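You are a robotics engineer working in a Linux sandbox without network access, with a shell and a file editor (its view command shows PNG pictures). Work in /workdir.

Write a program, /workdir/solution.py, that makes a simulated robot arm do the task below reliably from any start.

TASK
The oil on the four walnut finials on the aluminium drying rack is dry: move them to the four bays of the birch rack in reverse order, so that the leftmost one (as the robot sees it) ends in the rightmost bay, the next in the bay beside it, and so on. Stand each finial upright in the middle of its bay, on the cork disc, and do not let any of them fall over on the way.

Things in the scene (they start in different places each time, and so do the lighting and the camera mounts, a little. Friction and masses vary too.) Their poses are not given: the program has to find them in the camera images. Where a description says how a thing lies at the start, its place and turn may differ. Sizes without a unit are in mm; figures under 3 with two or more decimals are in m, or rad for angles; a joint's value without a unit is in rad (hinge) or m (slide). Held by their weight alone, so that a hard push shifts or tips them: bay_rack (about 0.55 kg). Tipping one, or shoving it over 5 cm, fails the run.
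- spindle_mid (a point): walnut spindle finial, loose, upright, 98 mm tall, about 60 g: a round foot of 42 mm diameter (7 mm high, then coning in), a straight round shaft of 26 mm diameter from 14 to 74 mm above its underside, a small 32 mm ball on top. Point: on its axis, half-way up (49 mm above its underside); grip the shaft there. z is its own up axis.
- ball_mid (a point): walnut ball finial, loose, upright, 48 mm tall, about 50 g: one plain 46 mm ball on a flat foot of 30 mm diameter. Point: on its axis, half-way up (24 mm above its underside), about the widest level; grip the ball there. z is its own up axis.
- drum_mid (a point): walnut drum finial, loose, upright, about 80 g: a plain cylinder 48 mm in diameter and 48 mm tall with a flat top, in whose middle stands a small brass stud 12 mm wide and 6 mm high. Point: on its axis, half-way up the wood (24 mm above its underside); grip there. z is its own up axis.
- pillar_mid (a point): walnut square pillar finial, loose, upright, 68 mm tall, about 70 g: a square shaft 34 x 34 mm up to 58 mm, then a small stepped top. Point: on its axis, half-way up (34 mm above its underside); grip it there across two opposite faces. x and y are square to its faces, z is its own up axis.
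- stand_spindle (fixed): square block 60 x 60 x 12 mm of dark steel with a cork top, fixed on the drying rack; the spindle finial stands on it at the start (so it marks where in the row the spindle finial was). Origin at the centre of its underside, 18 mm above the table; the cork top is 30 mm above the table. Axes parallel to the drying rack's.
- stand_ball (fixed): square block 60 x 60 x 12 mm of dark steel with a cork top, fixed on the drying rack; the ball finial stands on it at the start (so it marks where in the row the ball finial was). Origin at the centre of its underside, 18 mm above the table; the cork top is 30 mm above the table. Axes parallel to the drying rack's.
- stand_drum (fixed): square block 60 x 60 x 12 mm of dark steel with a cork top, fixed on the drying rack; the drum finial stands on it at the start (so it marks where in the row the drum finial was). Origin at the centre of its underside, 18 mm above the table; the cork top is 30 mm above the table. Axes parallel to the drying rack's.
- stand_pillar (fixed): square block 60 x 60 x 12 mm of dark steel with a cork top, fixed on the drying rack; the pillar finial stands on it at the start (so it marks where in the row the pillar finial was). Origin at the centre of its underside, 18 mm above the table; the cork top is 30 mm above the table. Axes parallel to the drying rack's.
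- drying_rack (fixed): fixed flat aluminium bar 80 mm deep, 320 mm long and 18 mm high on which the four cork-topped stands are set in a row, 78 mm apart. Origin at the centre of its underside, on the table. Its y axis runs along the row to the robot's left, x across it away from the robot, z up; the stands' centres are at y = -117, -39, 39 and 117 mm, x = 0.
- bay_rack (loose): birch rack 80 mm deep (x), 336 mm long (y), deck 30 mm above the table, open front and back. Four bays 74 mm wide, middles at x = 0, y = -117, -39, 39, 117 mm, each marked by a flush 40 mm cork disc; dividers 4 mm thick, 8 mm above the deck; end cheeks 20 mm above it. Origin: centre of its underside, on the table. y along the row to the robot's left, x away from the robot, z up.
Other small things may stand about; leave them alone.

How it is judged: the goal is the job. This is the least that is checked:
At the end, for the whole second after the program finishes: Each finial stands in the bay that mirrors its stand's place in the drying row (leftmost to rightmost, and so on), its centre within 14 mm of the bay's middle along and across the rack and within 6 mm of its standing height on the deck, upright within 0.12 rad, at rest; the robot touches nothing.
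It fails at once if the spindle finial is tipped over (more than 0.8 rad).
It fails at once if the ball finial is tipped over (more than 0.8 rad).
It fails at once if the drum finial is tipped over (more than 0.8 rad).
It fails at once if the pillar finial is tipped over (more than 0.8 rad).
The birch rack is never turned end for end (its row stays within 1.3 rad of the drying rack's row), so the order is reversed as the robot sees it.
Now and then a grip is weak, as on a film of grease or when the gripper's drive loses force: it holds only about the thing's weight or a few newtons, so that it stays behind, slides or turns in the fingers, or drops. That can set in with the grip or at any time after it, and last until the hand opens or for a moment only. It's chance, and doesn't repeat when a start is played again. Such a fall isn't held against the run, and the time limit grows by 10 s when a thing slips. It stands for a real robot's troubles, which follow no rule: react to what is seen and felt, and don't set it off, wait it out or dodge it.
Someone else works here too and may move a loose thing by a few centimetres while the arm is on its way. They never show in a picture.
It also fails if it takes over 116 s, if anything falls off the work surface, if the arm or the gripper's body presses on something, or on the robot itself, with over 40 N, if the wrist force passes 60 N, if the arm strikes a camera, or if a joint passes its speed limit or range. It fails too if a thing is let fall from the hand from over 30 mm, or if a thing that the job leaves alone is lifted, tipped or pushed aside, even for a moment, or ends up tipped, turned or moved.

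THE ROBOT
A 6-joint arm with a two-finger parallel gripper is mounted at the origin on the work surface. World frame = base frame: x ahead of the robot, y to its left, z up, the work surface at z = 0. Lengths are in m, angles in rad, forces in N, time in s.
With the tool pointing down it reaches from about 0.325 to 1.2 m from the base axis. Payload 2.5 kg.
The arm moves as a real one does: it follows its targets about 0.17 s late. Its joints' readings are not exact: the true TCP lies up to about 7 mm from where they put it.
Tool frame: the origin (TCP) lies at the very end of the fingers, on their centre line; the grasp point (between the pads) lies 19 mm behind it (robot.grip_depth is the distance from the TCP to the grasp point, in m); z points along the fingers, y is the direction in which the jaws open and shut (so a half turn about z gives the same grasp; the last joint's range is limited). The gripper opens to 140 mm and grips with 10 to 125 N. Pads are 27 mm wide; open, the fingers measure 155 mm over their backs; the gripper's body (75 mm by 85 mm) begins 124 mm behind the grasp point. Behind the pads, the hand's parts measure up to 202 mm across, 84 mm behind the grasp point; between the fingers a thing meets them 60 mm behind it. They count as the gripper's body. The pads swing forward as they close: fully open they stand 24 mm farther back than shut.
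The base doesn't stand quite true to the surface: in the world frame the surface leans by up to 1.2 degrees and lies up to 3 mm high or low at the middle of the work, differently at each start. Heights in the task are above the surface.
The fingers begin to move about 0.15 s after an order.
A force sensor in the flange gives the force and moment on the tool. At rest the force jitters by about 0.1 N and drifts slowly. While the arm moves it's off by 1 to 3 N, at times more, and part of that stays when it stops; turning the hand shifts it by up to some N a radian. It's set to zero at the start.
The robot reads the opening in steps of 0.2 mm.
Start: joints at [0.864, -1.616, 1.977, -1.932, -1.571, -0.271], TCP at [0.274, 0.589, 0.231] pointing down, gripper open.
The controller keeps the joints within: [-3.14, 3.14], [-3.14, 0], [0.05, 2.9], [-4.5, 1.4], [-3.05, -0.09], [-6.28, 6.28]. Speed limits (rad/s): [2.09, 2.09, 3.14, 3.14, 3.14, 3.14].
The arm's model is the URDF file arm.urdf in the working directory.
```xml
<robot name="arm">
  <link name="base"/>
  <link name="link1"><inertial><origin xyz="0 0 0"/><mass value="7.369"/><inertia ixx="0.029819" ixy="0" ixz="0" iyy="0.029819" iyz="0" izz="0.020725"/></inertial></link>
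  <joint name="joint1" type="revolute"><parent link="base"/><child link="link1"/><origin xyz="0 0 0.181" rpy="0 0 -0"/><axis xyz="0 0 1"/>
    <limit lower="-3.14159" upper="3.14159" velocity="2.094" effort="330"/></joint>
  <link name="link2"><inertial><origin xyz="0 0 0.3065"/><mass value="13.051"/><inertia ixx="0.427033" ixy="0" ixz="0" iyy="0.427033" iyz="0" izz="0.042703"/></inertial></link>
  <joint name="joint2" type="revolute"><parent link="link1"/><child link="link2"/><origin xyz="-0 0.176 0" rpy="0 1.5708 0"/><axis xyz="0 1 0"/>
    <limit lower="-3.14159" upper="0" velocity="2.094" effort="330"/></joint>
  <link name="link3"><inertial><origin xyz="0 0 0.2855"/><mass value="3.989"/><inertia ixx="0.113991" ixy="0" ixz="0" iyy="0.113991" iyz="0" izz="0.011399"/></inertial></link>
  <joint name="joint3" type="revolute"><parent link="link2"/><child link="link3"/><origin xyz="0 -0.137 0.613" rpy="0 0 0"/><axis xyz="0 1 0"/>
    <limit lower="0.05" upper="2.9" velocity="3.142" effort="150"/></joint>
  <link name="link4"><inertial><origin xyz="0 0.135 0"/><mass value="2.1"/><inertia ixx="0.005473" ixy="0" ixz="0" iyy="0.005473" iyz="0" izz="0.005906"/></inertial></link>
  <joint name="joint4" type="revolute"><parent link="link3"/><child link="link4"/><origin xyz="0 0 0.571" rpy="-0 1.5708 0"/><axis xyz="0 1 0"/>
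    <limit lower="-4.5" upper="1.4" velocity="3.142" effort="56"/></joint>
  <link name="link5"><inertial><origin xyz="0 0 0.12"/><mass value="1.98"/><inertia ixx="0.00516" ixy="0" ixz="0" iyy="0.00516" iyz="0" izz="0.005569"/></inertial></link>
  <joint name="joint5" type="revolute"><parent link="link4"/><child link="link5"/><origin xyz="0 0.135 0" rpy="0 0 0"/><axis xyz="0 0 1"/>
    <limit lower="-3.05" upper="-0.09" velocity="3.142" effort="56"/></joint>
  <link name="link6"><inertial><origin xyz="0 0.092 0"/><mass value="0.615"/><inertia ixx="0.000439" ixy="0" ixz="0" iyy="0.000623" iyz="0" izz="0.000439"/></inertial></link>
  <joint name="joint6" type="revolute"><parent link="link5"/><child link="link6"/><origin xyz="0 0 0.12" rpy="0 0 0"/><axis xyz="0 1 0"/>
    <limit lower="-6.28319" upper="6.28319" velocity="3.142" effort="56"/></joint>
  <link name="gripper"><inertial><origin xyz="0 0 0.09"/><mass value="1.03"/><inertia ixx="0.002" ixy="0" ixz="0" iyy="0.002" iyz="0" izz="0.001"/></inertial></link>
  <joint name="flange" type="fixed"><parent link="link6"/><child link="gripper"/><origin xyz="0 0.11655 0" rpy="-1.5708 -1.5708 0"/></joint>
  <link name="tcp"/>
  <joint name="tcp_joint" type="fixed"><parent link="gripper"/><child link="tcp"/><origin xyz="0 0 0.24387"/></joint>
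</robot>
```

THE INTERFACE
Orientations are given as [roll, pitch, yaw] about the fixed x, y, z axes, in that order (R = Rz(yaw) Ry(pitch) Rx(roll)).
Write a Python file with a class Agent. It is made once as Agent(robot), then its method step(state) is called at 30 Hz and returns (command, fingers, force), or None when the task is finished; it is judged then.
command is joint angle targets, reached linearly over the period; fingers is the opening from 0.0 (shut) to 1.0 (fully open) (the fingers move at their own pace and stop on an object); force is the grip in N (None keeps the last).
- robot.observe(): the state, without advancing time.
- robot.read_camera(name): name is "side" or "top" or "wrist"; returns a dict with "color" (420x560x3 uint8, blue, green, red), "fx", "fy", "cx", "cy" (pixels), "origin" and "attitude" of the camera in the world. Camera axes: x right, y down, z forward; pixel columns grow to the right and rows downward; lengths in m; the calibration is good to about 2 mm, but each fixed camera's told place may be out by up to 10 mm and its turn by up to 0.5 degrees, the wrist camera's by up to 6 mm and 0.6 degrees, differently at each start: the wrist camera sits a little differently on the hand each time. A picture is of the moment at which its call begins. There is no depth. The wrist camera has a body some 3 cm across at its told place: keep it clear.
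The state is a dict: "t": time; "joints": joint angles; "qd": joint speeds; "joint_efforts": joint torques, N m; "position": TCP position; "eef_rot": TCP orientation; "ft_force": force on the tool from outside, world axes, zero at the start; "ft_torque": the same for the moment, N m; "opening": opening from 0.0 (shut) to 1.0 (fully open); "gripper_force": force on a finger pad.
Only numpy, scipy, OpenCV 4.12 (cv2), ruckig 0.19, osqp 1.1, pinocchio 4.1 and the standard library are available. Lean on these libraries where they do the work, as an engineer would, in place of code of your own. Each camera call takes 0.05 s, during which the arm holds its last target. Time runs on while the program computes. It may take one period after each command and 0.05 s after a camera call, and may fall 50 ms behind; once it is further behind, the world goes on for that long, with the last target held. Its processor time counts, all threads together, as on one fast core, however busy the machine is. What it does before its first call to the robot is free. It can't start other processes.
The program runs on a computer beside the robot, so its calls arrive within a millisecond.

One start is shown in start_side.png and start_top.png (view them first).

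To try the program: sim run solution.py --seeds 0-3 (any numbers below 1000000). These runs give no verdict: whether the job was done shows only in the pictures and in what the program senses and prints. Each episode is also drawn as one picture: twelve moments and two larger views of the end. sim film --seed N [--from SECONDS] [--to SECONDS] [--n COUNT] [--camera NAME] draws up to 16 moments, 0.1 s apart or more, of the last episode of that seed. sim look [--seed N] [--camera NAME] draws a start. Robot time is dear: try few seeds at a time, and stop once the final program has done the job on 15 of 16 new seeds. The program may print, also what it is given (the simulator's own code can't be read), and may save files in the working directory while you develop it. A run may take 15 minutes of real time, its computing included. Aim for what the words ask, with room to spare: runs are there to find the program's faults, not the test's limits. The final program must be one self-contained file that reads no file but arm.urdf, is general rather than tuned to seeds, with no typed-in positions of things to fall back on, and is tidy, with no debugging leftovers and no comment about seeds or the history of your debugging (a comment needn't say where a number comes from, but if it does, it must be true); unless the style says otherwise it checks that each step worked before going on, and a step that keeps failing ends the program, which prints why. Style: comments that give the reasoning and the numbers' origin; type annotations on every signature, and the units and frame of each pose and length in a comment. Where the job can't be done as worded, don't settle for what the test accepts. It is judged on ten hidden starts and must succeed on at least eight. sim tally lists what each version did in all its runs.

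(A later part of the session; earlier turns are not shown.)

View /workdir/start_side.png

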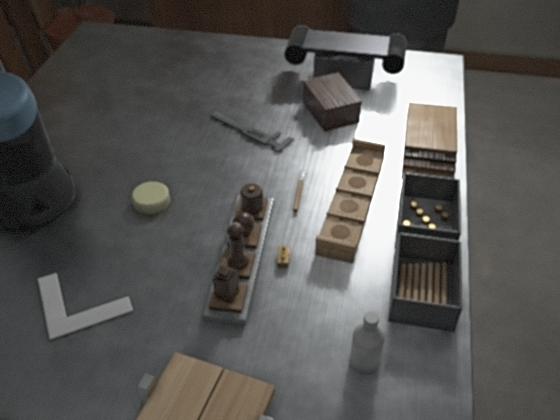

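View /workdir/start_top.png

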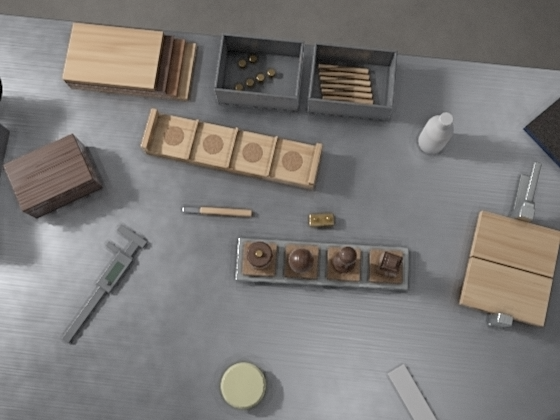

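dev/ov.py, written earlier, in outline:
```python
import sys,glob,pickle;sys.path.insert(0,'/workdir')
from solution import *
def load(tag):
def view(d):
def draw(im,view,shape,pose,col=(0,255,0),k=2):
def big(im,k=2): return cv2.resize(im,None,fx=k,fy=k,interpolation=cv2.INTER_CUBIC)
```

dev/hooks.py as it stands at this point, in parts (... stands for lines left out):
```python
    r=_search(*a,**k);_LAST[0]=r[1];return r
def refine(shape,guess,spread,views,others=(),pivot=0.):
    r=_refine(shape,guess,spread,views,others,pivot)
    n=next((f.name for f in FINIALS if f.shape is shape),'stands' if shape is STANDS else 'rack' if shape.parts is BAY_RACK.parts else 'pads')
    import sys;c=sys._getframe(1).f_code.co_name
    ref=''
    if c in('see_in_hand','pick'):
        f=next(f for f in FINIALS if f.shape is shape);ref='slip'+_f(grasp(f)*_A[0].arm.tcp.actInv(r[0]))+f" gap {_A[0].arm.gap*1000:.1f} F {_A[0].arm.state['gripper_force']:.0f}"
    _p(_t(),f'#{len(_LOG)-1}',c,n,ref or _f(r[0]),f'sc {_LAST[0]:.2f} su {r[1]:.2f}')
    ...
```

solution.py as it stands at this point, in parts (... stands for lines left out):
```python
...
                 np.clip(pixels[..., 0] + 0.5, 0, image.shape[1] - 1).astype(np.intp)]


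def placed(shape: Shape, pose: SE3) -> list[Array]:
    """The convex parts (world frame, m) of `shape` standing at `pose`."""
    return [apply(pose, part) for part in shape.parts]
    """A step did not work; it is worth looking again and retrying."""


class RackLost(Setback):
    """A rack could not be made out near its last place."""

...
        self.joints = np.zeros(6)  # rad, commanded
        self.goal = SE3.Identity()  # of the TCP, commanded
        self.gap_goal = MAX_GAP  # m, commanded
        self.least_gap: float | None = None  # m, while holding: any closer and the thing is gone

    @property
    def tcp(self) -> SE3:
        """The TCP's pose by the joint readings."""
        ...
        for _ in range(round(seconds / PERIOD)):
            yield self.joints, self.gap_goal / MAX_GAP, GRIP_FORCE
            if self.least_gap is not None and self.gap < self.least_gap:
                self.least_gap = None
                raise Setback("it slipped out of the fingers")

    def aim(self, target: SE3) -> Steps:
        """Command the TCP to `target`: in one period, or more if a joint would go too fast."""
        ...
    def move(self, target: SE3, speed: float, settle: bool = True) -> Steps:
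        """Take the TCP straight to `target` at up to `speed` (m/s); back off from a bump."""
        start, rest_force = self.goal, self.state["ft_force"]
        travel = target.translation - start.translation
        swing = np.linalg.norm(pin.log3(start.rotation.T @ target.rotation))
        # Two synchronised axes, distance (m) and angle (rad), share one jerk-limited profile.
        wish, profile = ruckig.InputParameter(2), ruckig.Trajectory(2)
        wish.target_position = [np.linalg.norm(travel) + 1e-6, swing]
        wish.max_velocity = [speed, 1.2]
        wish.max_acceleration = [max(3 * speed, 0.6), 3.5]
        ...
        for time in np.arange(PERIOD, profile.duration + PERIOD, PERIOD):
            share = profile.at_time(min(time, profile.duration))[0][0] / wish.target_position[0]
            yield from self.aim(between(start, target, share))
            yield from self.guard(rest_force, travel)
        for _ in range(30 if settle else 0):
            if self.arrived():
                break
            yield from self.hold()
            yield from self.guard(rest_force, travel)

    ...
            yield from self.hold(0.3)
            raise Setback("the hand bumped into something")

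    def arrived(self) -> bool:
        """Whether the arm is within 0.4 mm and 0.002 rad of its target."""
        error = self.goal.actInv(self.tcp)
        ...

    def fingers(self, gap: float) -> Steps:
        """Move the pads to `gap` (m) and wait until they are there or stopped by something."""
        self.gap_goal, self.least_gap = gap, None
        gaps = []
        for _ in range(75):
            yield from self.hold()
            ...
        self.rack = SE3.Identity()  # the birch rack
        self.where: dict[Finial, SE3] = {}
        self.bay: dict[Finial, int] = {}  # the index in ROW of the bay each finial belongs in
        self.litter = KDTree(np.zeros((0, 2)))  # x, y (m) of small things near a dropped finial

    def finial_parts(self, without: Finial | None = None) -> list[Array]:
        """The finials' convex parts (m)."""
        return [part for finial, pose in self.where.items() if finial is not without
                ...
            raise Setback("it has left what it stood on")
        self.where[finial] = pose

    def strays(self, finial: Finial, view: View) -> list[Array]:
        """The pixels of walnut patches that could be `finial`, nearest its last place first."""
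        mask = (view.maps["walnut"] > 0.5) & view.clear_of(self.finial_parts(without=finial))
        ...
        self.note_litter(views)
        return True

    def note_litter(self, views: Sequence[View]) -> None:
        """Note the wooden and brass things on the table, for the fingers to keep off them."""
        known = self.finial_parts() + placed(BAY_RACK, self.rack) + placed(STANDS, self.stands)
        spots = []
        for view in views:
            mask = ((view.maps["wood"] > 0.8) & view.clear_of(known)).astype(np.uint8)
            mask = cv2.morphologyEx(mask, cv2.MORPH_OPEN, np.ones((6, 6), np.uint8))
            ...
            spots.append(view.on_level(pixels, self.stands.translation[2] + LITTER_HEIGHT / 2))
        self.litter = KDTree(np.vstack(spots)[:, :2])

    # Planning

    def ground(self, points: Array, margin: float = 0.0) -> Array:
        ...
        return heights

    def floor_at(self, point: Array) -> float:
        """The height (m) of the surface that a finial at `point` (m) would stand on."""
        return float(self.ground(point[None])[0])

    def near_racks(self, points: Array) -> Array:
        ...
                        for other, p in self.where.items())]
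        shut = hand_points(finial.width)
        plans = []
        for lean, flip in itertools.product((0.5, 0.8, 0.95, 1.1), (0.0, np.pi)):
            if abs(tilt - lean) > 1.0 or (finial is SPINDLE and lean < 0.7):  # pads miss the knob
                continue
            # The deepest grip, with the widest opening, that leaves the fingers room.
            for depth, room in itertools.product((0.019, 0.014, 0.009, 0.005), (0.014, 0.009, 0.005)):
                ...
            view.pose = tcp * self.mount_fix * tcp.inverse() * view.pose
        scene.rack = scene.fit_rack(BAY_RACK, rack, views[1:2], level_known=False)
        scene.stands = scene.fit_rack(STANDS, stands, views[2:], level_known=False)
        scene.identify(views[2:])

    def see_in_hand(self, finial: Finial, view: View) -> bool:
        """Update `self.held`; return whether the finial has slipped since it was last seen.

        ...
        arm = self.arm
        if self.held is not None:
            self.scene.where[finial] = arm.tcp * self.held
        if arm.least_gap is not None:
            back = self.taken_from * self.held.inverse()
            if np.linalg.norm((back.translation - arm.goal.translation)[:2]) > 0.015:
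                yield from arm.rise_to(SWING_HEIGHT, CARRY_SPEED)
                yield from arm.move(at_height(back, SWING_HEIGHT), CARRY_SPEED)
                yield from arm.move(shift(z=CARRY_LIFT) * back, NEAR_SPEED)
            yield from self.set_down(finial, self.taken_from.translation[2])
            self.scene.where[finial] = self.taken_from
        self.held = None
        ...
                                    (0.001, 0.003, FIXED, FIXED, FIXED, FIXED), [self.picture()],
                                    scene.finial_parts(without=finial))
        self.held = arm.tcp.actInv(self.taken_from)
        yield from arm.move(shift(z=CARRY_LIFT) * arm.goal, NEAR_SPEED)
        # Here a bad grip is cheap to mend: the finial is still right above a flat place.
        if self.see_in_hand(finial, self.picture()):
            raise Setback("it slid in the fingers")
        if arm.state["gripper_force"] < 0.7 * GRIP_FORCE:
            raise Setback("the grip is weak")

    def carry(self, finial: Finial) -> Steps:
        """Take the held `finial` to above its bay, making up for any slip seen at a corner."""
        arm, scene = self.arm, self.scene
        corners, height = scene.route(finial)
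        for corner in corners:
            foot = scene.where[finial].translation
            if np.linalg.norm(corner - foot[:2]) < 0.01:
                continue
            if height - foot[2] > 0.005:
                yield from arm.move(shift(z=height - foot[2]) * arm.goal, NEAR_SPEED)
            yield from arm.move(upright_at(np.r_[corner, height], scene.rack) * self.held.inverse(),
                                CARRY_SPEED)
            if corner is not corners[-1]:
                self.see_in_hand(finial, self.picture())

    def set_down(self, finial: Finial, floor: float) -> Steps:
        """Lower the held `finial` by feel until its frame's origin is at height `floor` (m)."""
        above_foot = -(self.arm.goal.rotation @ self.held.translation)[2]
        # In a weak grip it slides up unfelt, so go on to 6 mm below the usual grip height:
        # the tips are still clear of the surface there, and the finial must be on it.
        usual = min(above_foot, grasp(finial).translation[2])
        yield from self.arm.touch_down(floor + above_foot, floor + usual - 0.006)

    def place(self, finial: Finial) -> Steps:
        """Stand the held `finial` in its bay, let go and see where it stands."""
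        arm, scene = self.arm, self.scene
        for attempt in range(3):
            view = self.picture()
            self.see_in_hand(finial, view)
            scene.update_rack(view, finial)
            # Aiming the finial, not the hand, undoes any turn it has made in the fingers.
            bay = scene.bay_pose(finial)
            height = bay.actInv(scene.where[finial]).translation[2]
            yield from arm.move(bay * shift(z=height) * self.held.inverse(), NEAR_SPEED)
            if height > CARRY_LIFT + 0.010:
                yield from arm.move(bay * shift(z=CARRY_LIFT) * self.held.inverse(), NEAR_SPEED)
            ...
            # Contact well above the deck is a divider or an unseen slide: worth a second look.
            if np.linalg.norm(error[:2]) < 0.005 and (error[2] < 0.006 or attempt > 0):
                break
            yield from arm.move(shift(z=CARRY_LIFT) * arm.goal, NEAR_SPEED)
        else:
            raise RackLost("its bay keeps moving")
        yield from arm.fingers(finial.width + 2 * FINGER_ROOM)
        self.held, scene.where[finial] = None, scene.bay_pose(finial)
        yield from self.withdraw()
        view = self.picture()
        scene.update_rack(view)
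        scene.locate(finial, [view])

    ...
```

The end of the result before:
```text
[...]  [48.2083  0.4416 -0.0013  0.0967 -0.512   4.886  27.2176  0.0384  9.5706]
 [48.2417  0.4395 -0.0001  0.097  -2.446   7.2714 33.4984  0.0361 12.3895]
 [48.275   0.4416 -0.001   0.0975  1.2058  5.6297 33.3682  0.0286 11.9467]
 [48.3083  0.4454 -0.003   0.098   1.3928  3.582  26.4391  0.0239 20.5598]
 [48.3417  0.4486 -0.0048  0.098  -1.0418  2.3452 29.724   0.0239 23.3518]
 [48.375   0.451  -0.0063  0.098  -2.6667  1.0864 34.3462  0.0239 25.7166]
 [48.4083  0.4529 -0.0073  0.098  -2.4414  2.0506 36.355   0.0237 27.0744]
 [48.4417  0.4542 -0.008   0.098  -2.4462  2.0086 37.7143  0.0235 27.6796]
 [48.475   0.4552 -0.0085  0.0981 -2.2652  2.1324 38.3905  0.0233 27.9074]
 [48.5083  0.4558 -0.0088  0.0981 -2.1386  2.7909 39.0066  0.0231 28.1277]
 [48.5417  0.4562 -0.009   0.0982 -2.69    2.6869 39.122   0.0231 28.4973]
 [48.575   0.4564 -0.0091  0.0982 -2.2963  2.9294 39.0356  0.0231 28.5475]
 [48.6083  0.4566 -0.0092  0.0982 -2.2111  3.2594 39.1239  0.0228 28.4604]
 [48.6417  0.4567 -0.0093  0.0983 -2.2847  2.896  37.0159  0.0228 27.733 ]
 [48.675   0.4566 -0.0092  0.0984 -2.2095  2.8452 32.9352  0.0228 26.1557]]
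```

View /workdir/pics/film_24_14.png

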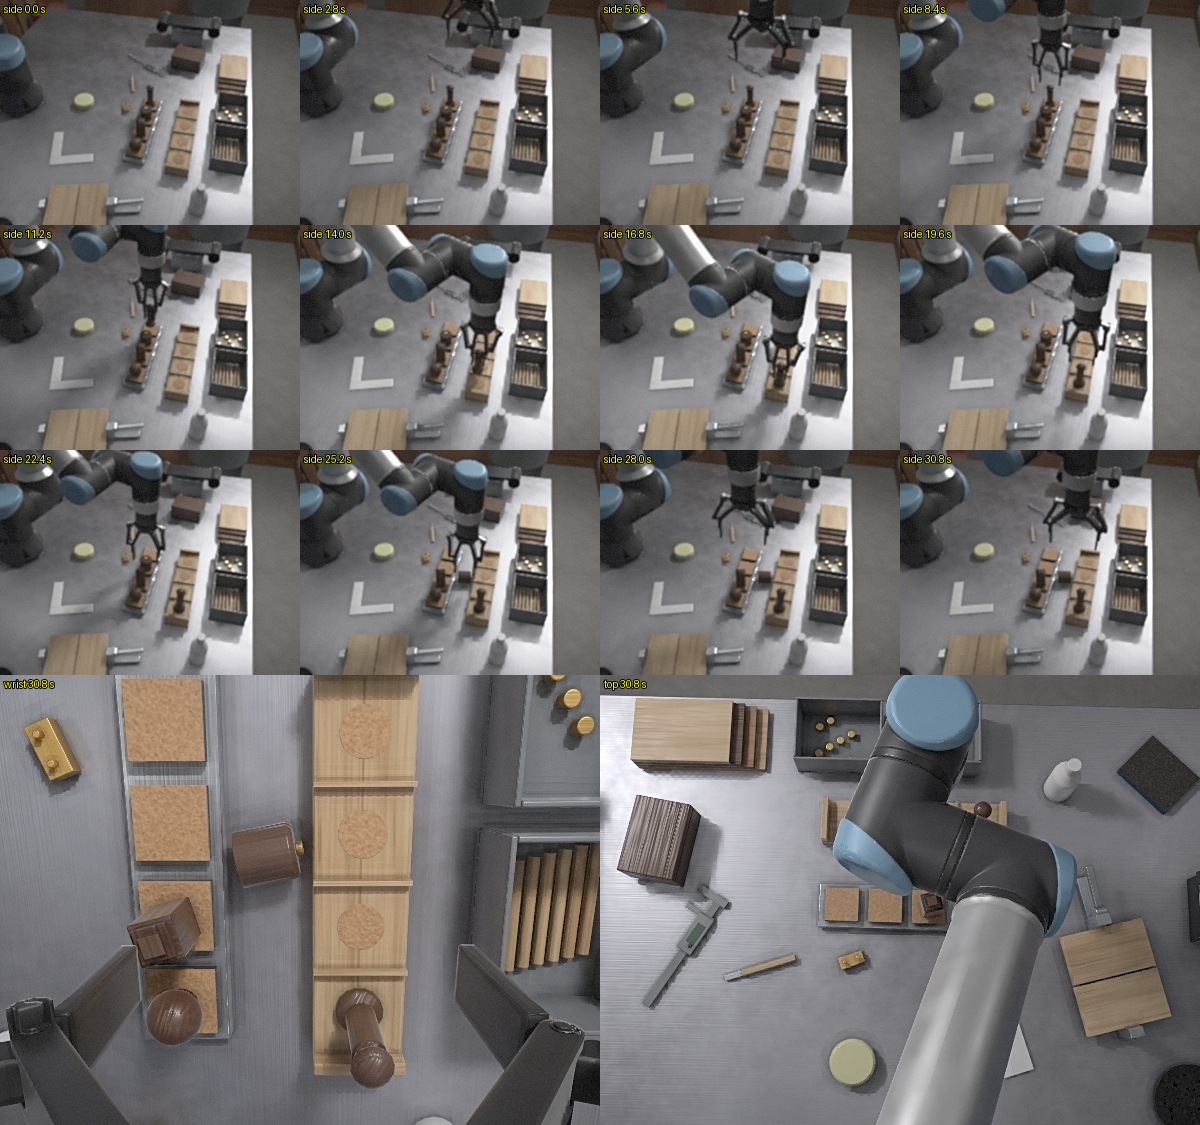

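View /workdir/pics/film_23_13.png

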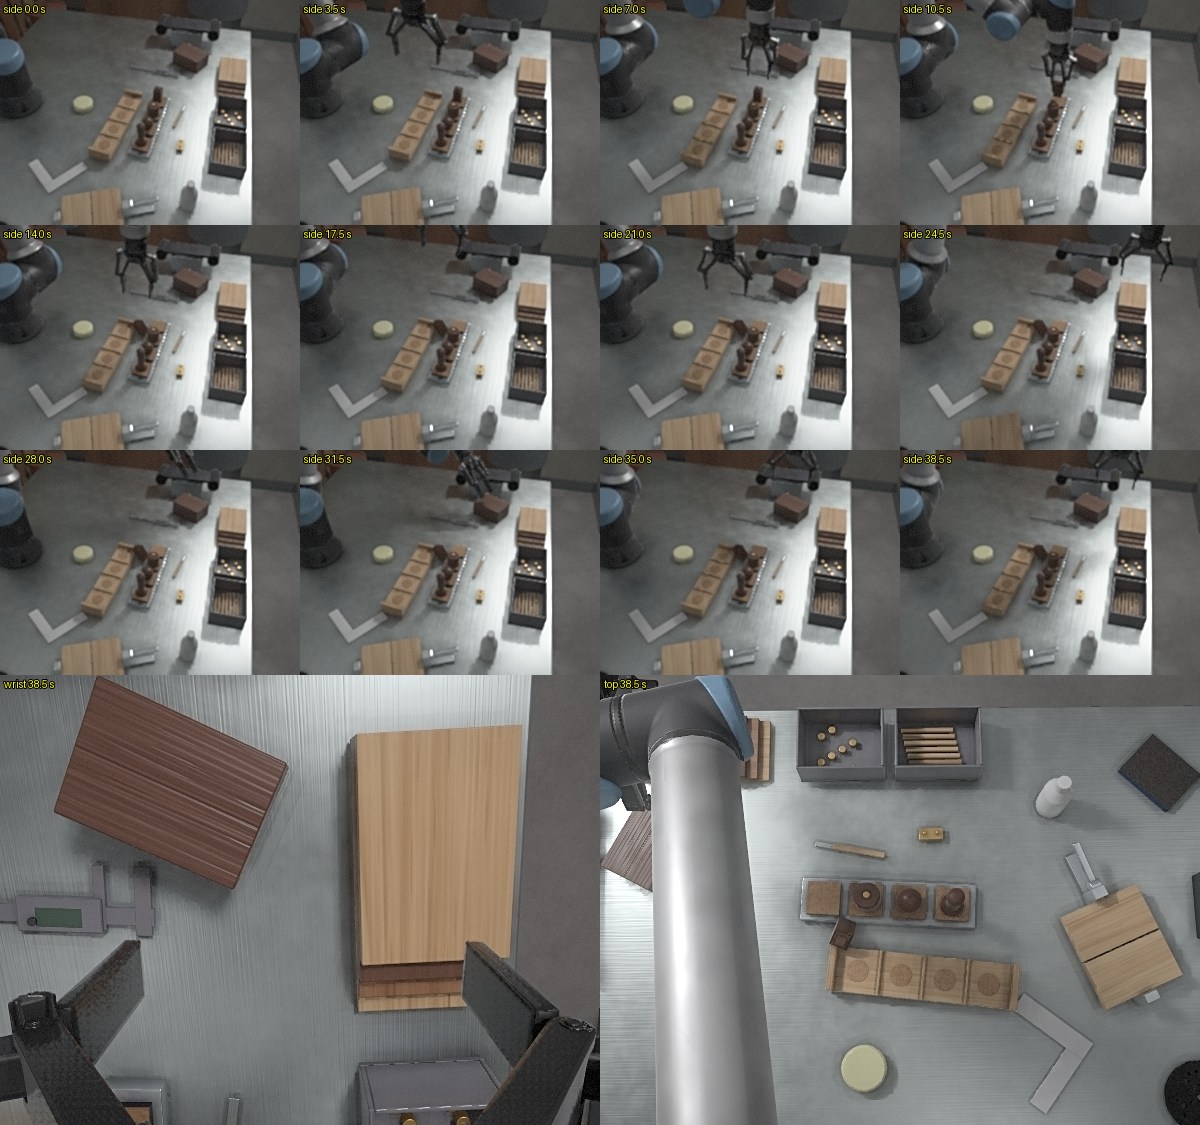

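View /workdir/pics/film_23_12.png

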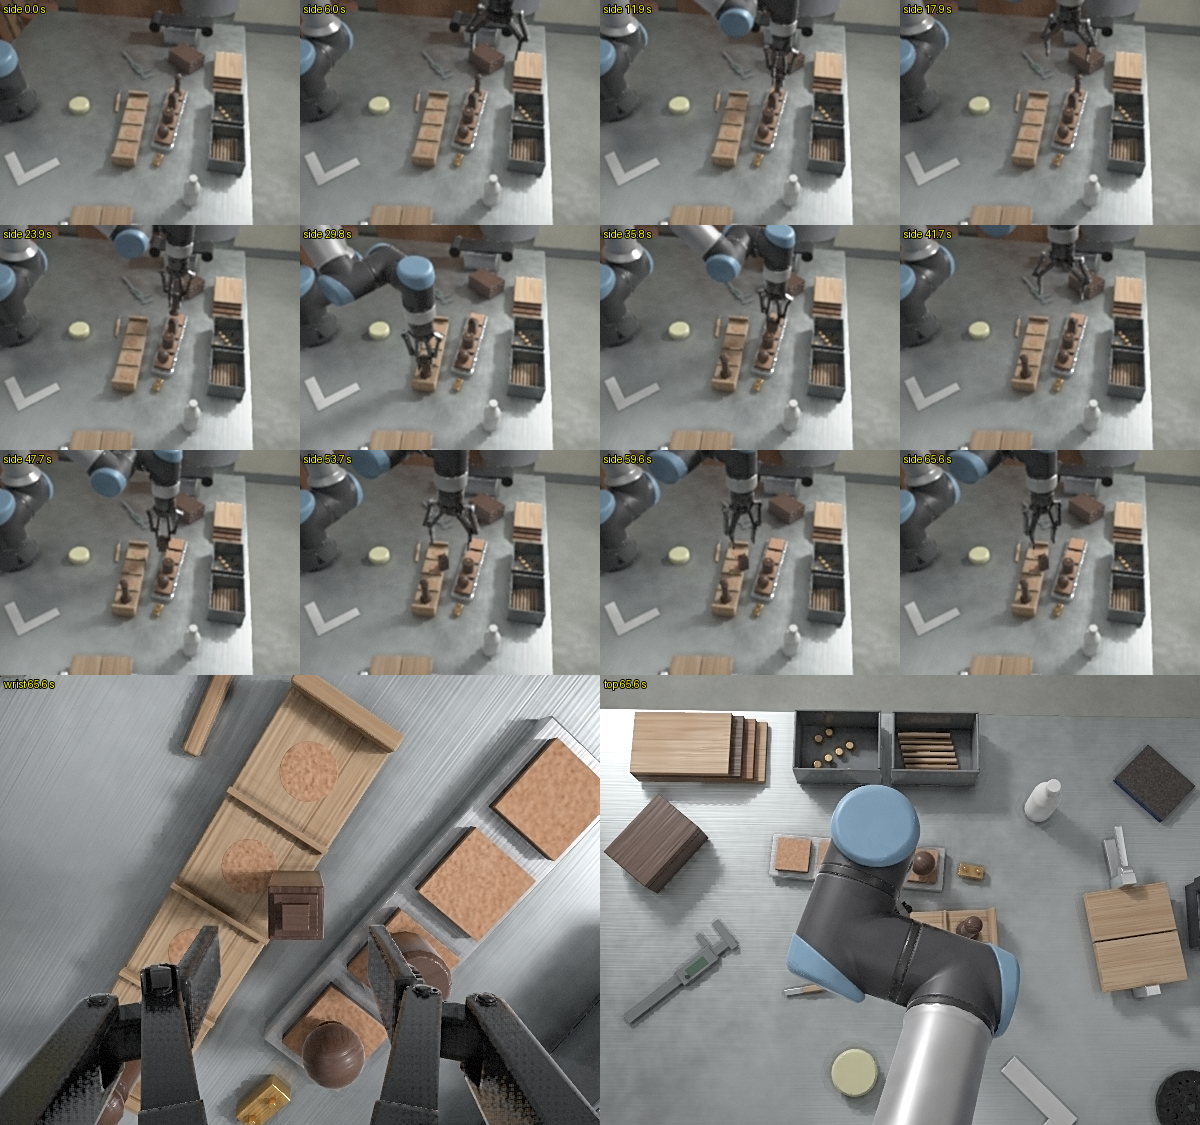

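```bash
cd /workdir; cat > dev/t15.py <<'E'
import sys,time;sys.path.insert(0,'dev')
from ov import *
F={f.name:f for f in FINIALS};out=[]
for tag,i,f in (('1191855436',21,DRUM),('6485222188',12,PILLAR),('3691108768',22,PILLAR),('3775452141',11,BALL),('0986333702',39,SPINDLE),('6140611767',36,PILLAR)):
    L=load(tag);d=L[i];a=Scene();a.rack=SE3(d['rack']);a.stands=SE3(d['stands']);a.where={F[n]:SE3(p) for n,p in d['where'].items()};a.bay={f:1}
    V=[view(L[j])[0] for j in (i-1,i)]
    if hasattr(a,'note_clutter'):
        a.note_clutter(view(L[1])[0])
    if tag=='6485222188': a.update_rack(V[0])
    t=time.time();ok=a.locate_anyhow(f,V);p=a.where[f]
    print(f.name,ok,round(time.time()-t,2),(p.translation*1e3).round(),np.degrees(pin.rpy.matrixToRpy(p.rotation)).round(), 'q',round(quality(f.shape,p,refine(f.shape,p,[1e-4]*6,V,a.finial_parts(f))[1],V,a.finial_parts(f)),2))
    try:print('   ',a.choose_grip(f)[1] if a.stands_up(f) else len(a.righting_plans(f)))
    except GiveUp as e:print(e)
    for j,v in zip((i-1,i),V):
        im=big(np.clip(L[j]['shot']['color']*1.3,0,255).astype(np.uint8),3);draw(im,v,f.shape,p,k=3);c=tuple(map(float,v.project(apply(p,np.array([0,0,.03])))*3))
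        out.append(cv2.getRectSubPix(im,(400,400),c))
        if len(sys.argv)>1:
            m=v.maps['walnut_edge'];out.append(cv2.getRectSubPix(big(cv2.cvtColor(np.clip((m-np.median(m))*120+100,0,255).astype(np.uint8),8),3),(400,400),c))
sheet(out,4)
E
python3 dev/t15.py m
```

View /workdir/pics/m.png

```text
drum True 1.18 [608. -44.  24.] [107.  -0.  92.] q 0.95
    0
pillar False 1.73 [515.  95.  66.] [ 0. -0. -6.] q 0.09
    0.07
pillar True 1.57 [583.  35.   7.] [-0.  0. 31.] q 0.89
    0.07
ball True 0.37 [584.  25.  15.] [ 71.   1. -92.] q 1.52
    63
spindle True 0.54 [515.  57.  26.] [ 74.   2. -80.] q 1.58
    284
pillar True 1.82 [546.  -3.  36.] [  0.  -0. -55.] q 1.29
    0.07
```

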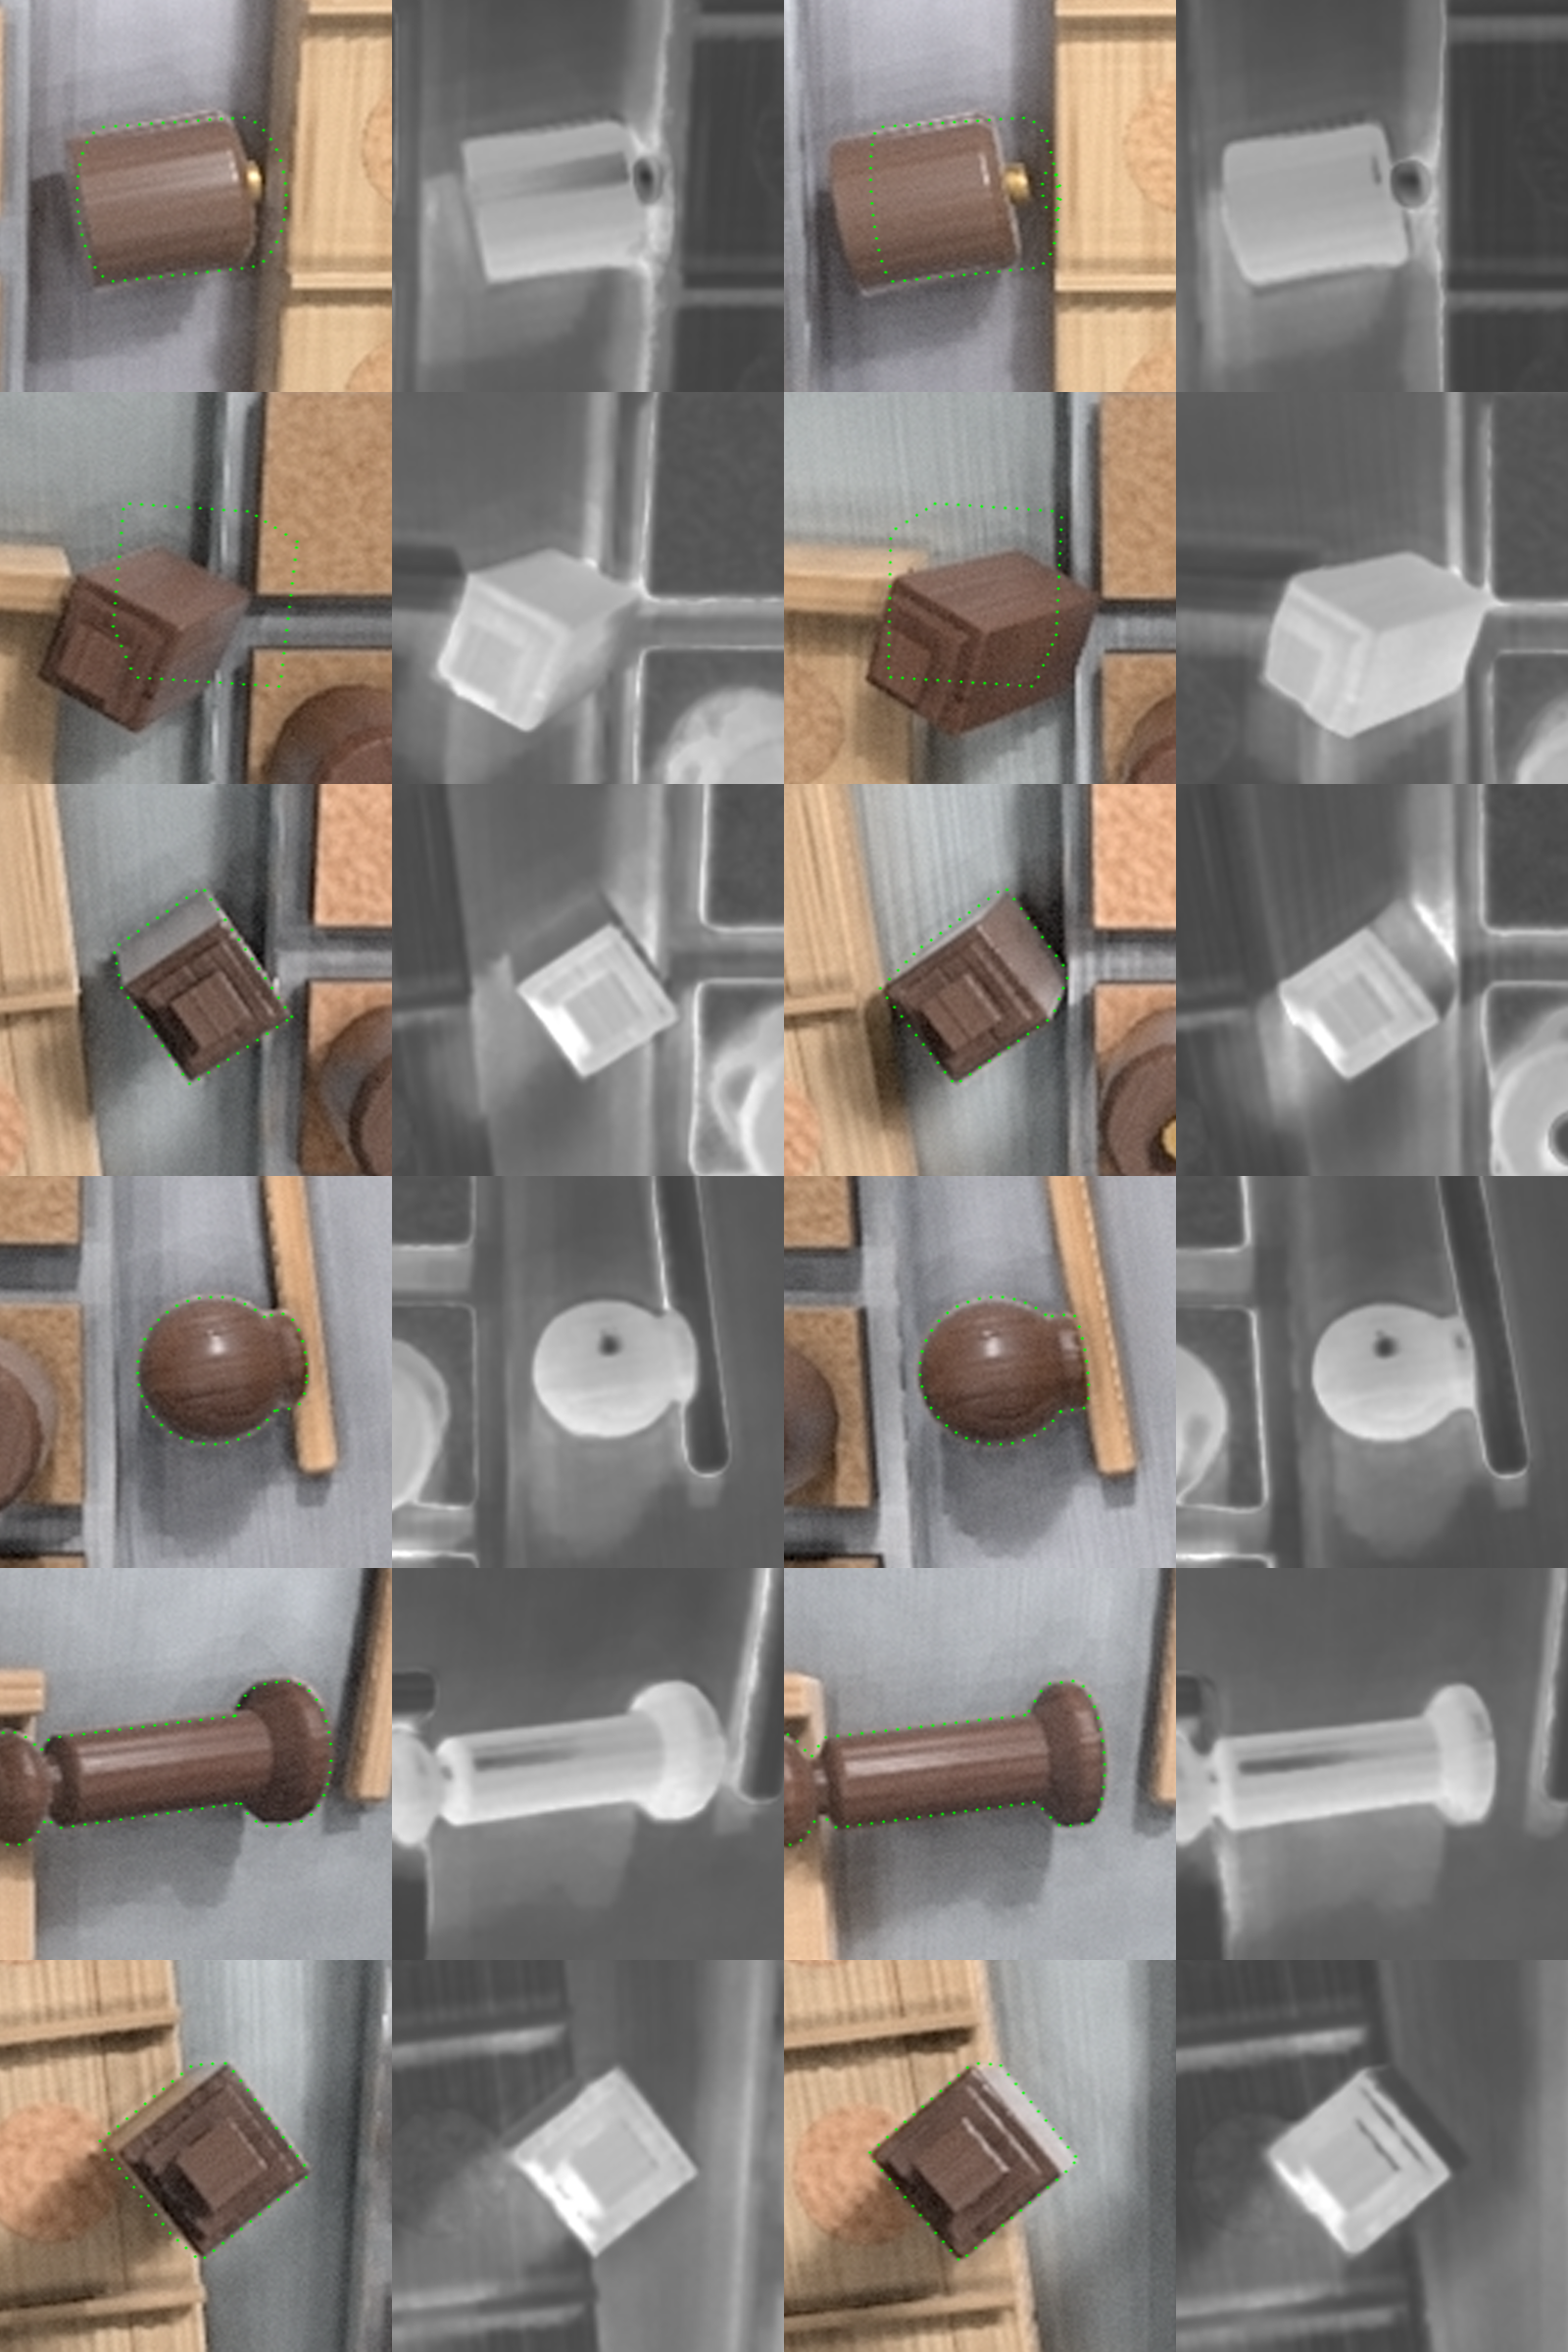

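```bash
cd /workdir; python3 - <<'E'
s=open('dev/part2.py').read()
def rep(a,b):
    global s
    assert a in s,a
    s=s.replace(a,b)
a=s.index("    def strays");b=s.index("    def note_litter")
s=s[:a]+'''    def note_clutter(self, top: View) -> None:
        """Note what else is of walnut at the start, so that it is never taken for a finial."""
        own = [apply(self.stands, box((-0.09, 0.09), (-0.2, 0.2), (0, TRAVEL_HEIGHT)))]
        spots = top.on_level(patch_pixels((top.maps["walnut"] > 0.5) & top.clear_of(own)), DECK)
        self.other_walnut = KDTree(spots[:, :2])

    def strays(self, finial: Finial, view: View) -> list[Array]:
        """The pixels of walnut patches that could be `finial`, nearest its last place first."""
        mask = (view.maps["walnut"] > 0.5) & view.clear_of(self.finial_parts(without=finial))
        mask = cv2.morphologyEx(mask.astype(np.uint8), cv2.MORPH_OPEN, np.ones((5, 5), np.uint8))
        _, _, stats, centres = cv2.connectedComponentsWithStats(mask)
        areas = stats[:, cv2.CC_STAT_AREA] * (view.pose.translation[2] / view.focal[0]) ** 2
        # From any side a finial covers 1200 to 4000 mm2; part of it may be hidden.
        centres = centres[(areas > 0.0004) & (areas < 0.006)]
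        # The top camera, which saw the other walnut, may be 20 mm out.
        apart, _ = self.other_walnut.query(view.on_level(centres, DECK)[:, :2])
        last = view.project(self.where[finial].translation)
        return sorted(centres[apart > 0.03], key=lambda pixel: np.linalg.norm(pixel - last))

    def locate_anyhow(self, finial: Finial, views: Sequence[View]) -> bool:
        """Look for `finial` in any attitude, anywhere in two `views`; return whether it is there."""
        # Only walnut's hue counts here: a dark gap beside a rack must not pass for it.
        shape = replace(finial.shape, colour="walnut")
        others, middle = self.finial_parts(without=finial), shift(z=finial.height / 2)
        # Its middle is near where the rays through its patches meet, 10 to 90 mm up.
        meetings = [(np.linalg.norm(a - b), (a + b) / 2)
                    for pixels in itertools.product(*(self.strays(finial, v)[:2] for v in views))
                    for z in self.stands.translation[2] + np.arange(0.01, 0.09, 0.002)
                    for a, b in [map(View.on_level, views, pixels, (z, z))]]
        miss, centre = min(meetings, key=lambda meeting: meeting[0], default=(np.inf, None))
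        if miss > 0.02:
            return False
        start = upright_at(centre, self.stands)
        offsets = (grid(0.0075, 0.0075, 0, step=0.0025)[:, None]
                   + np.outer((-0.016, -0.008, 0, 0.008), UP)).reshape(-1, 3)
        spread = (0.005, 0.005, 0.005, 0.1, 0.1, 0.15 if finial is PILLAR else FIXED)
        fits = []
        # Standing; leaning on something; on the rim of its foot; on its side; propped foot-high.
        for tilt in (0.0, 0.4, 0.8, 1.2, 1.57, 1.9):
            headings = np.linspace(0, 2 * np.pi, 24 if tilt > 1 else 12, endpoint=False)
            tipped = [start * turn(yaw=h) * turn(roll=tilt) for h in (headings if tilt else [0.0])]
            # A pillar that is well over lies on a face.
            guesses = tipped if tilt > 1 else [p for pose in tipped for p in spins(finial, pose)]
            rough, _ = search(shape, [pose * middle.inverse() for pose in guesses], offsets, views,
                              others, spacing=9.0)
            pose, support = refine(shape, rough, spread, views, others, pivot=finial.height / 2)
            fits.append((quality(shape, pose, support, views, others), pose))
        best, pose = max(fits, key=lambda fit: fit[0])
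        if best < MIN_QUALITY:
            return False
        # A ball cannot rest between standing and lying on its rim, which is 1.2 rad over.
        if pose.rotation[2, 2] > (np.cos(0.6) if finial is BALL else UPRIGHT):
            foot = (pose * middle).translation - middle.translation
            self.where[finial] = upright_at(np.r_[foot[:2], self.floor_at(foot)], self.stands)
            self.locate(finial, views)
        else:
            self.where[finial] = pose
        self.note_litter(views)
        return True

'''+s[b:]
a=s.index("        spots = []\n        for view in views:");b=s.index("    # Planning")
s=s[:a]+'''        spots = [view.on_level(patch_pixels((view.maps["wood"] > 0.8) & view.clear_of(known)),
                               self.stands.translation[2] + LITTER_HEIGHT / 2) for view in views]
        self.litter = KDTree(np.vstack(spots)[:, :2])

'''+s[b:]
rep("  # x, y (m) of small things near a dropped finial\n","  # x, y (m) of small things near a dropped finial\n        self.other_walnut = KDTree(np.zeros((0, 2)))  # x, y (m) of walnut that is no finial\n")
rep('''        """The height (m) of the surface that a finial at `point` (m) would stand on."""
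        return float(self.ground(point[None])[0])''','''        """The height (m) of the surface that a finial with its foot near `point` (m) stands on.

        Within 10 mm of a rack's edge that may be either the rack or the table.
        """
        heights = [self.ground(point[None], margin)[0] for margin in (-0.01, 0.01)]
        return min(heights, key=lambda height: abs(height - point[2]))''')
rep("        scene.identify(views[2:])\n","        scene.identify(views[2:])\n        scene.note_clutter(top)\n")
# weak grip reaction
rep('''class RackLost(Setback):''','''class WeakGrip(Setback):
    """The force on the pads has fallen while they hold a finial."""


class RackLost(Setback):''')
rep('''        self.least_gap: float | None = None  # m, while holding: any closer and the thing is gone
''','''        self.least_gap: float | None = None  # m, while holding: any closer and the thing is gone
        self.watch_grip = False  # whether a fall in the pads' force is to stop the arm
''')
rep('''                self.least_gap = None
                raise Setback("it slipped out of the fingers")
''','''                self.least_gap, self.watch_grip = None, False
                raise Setback("it slipped out of the fingers")
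            # A sound grip keeps within 10 % of its order.
            if self.watch_grip and self.state["gripper_force"] < 0.7 * GRIP_FORCE:
                self.watch_grip = False
                raise WeakGrip("the grip is weak")
''')
rep("        self.gap_goal, self.least_gap = gap, None\n","        self.gap_goal, self.least_gap, self.watch_grip = gap, None, False\n")
a=s.index("    def guard");b=s.index("    def arrived")
s=s[:a]+'''    def guard(self, rest_force: Array) -> Steps:
        """On a bump, stop and give way to it by 4 mm. `rest_force` (N) is from before the move."""
        force = self.state["ft_force"]
        # A force that eases, as on lifting from a contact, is no bump.
        if np.linalg.norm(force) > np.linalg.norm(rest_force) + BUMP_FORCE:
            self.watch_grip = False
            yield from self.aim(shift(*(0.004 * force / np.linalg.norm(force))) * self.tcp)
            yield from self.hold(0.3)
            raise Setback("the hand bumped into something")

'''+s[b:]
s=s.replace("self.guard(rest_force, travel)","self.guard(rest_force)")
rep('''        yield from arm.move(shift(z=CARRY_LIFT) * arm.goal, NEAR_SPEED)
        # Here a bad grip''','''        arm.watch_grip = True
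        yield from arm.move(shift(z=CARRY_LIFT) * arm.goal, NEAR_SPEED)
        # Here a bad grip''')
rep('''        if arm.state["gripper_force"] < 0.7 * GRIP_FORCE:
            raise Setback("the grip is weak")
''','')
a=s.index("    def carry");b=s.index("    def set_down")
s=s[:a]+'''    def carry(self, finial: Finial) -> Steps:
        """Take the held `finial` to above its bay, making up for any slip seen on the way."""
        arm, scene = self.arm, self.scene
        corners, height = scene.route(finial)
        while corners:
            foot = scene.where[finial].translation
            if np.linalg.norm(corners[0] - foot[:2]) < 0.01:
                corners.pop(0)
                continue
            try:
                if height - foot[2] > 0.005:
                    yield from arm.move(shift(z=height - foot[2]) * arm.goal, NEAR_SPEED)
                target = upright_at(np.r_[corners[0], height], scene.rack)
                yield from arm.move(target * self.held.inverse(), CARRY_SPEED)
                corners.pop(0)
            except WeakGrip:
                # Near its start it is put back at once. Further on there is no flat place nearer
                # than the bay: stop, lest a sliding foot be dragged, look, and go on.
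                if self.near_start():
                    raise
                yield from arm.move(arm.goal, CARRY_SPEED)
            self.see_in_hand(finial, self.picture())
        arm.watch_grip = False  # from here the bay is the nearest place to put it down

    def near_start(self) -> bool:
        """Whether the held finial is within 50 mm, seen from above, of where it was taken."""
        foot = (self.arm.tcp * self.held).translation
        return np.linalg.norm((foot - self.taken_from.translation)[:2]) < 0.05

'''+s[b:]
a=s.index("        if arm.least_gap is not None:\n            back");b=s.index("            yield from self.set_down(finial, self.taken_from")
s=s[:a]+'''        arm.watch_grip = False
        if arm.least_gap is not None:
            back = self.taken_from * self.held.inverse()
            if self.near_start():
                yield from arm.move(at_height(back, arm.goal.translation[2]), CARRY_SPEED, settle=False)
            else:
                yield from arm.rise_to(SWING_HEIGHT, CARRY_SPEED)
                yield from arm.move(at_height(back, SWING_HEIGHT), CARRY_SPEED)
            if arm.goal.translation[2] > back.translation[2] + CARRY_LIFT + 0.010:
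                yield from arm.move(shift(z=CARRY_LIFT) * back, NEAR_SPEED)
'''+s[b:]
rep("        yield from arm.move(bay * shift(z=height) * self.held.inverse(), NEAR_SPEED)","        yield from arm.move(bay * shift(z=height) * self.held.inverse(), NEAR_SPEED)")
rep('''            view = self.picture()
            self.see_in_hand(finial, view)
            scene.update_rack(view, finial)''','''            view = self.picture()
            self.see_in_hand(finial, view)
            scene.update_rack(view, finial)''')
rep('''        travel = target.translation - start.translation
''','''        distance = np.linalg.norm(target.translation - start.translation)
''')
rep("[np.linalg.norm(travel) + 1e-6, swing]","[distance + 1e-6, swing]")
rep("for lean, flip in itertools.product((0.5, 0.8, 0.95, 1.1), (0.0, np.pi)):","for lean, flip in itertools.product((0.25, 0.5, 0.8, 0.95, 1.1), (0.0, np.pi)):")
rep("            if abs(tilt - lean) > 1.0 or (finial is SPINDLE and lean < 0.7):  # pads miss the knob\n","            # With less lean than 0.7 rad the pads would only graze the spindle's knob.\n            if abs(tilt - lean) > 1.0 or (finial is SPINDLE and lean < 0.7):\n")
open('dev/part2.py','w').write(s)
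s=open('dev/part1.py').read()
s=s.replace('''def placed(''','''def patch_pixels(mask: Array) -> Array:
    """Every third pixel (n, 2) of the patches in `mask`, without specks and thin lines."""
    solid = cv2.morphologyEx(mask.astype(np.uint8), cv2.MORPH_OPEN, np.ones((5, 5), np.uint8))
    return 3 * np.argwhere(solid[::3, ::3])[:, ::-1]


def placed(''')
open('dev/part1.py','w').write(s)
s=open('dev/hooks.py').read()
s=s.replace("if f.shape is shape","if f.shape.parts is shape.parts")
open('dev/hooks.py','w').write(s)
E
cat dev/part1.py dev/part2.py > solution.py; python3 dev/t15.py
```

View /workdir/pics/m.png

```text
drum True 0.71 [598. -46.  29.] [ 85.   0. 100.] q 0.86
    130
pillar True 0.89 [521.  71.  16.] [  25.    9. -112.] q 1.34
    162
pillar True 0.71 [571.  18.   9.] [ 19.  10. 120.] q 1.0
    227
ball True 0.8 [584.  25.  14.] [ 71.   1. -92.] q 1.54
    69
spindle True 0.74 [515.  57.  26.] [ 74.   2. -80.] q 1.57
    284
pillar True 1.07 [545.  -3.  36.] [  0.  -0. -55.] q 1.28
    0.07
```

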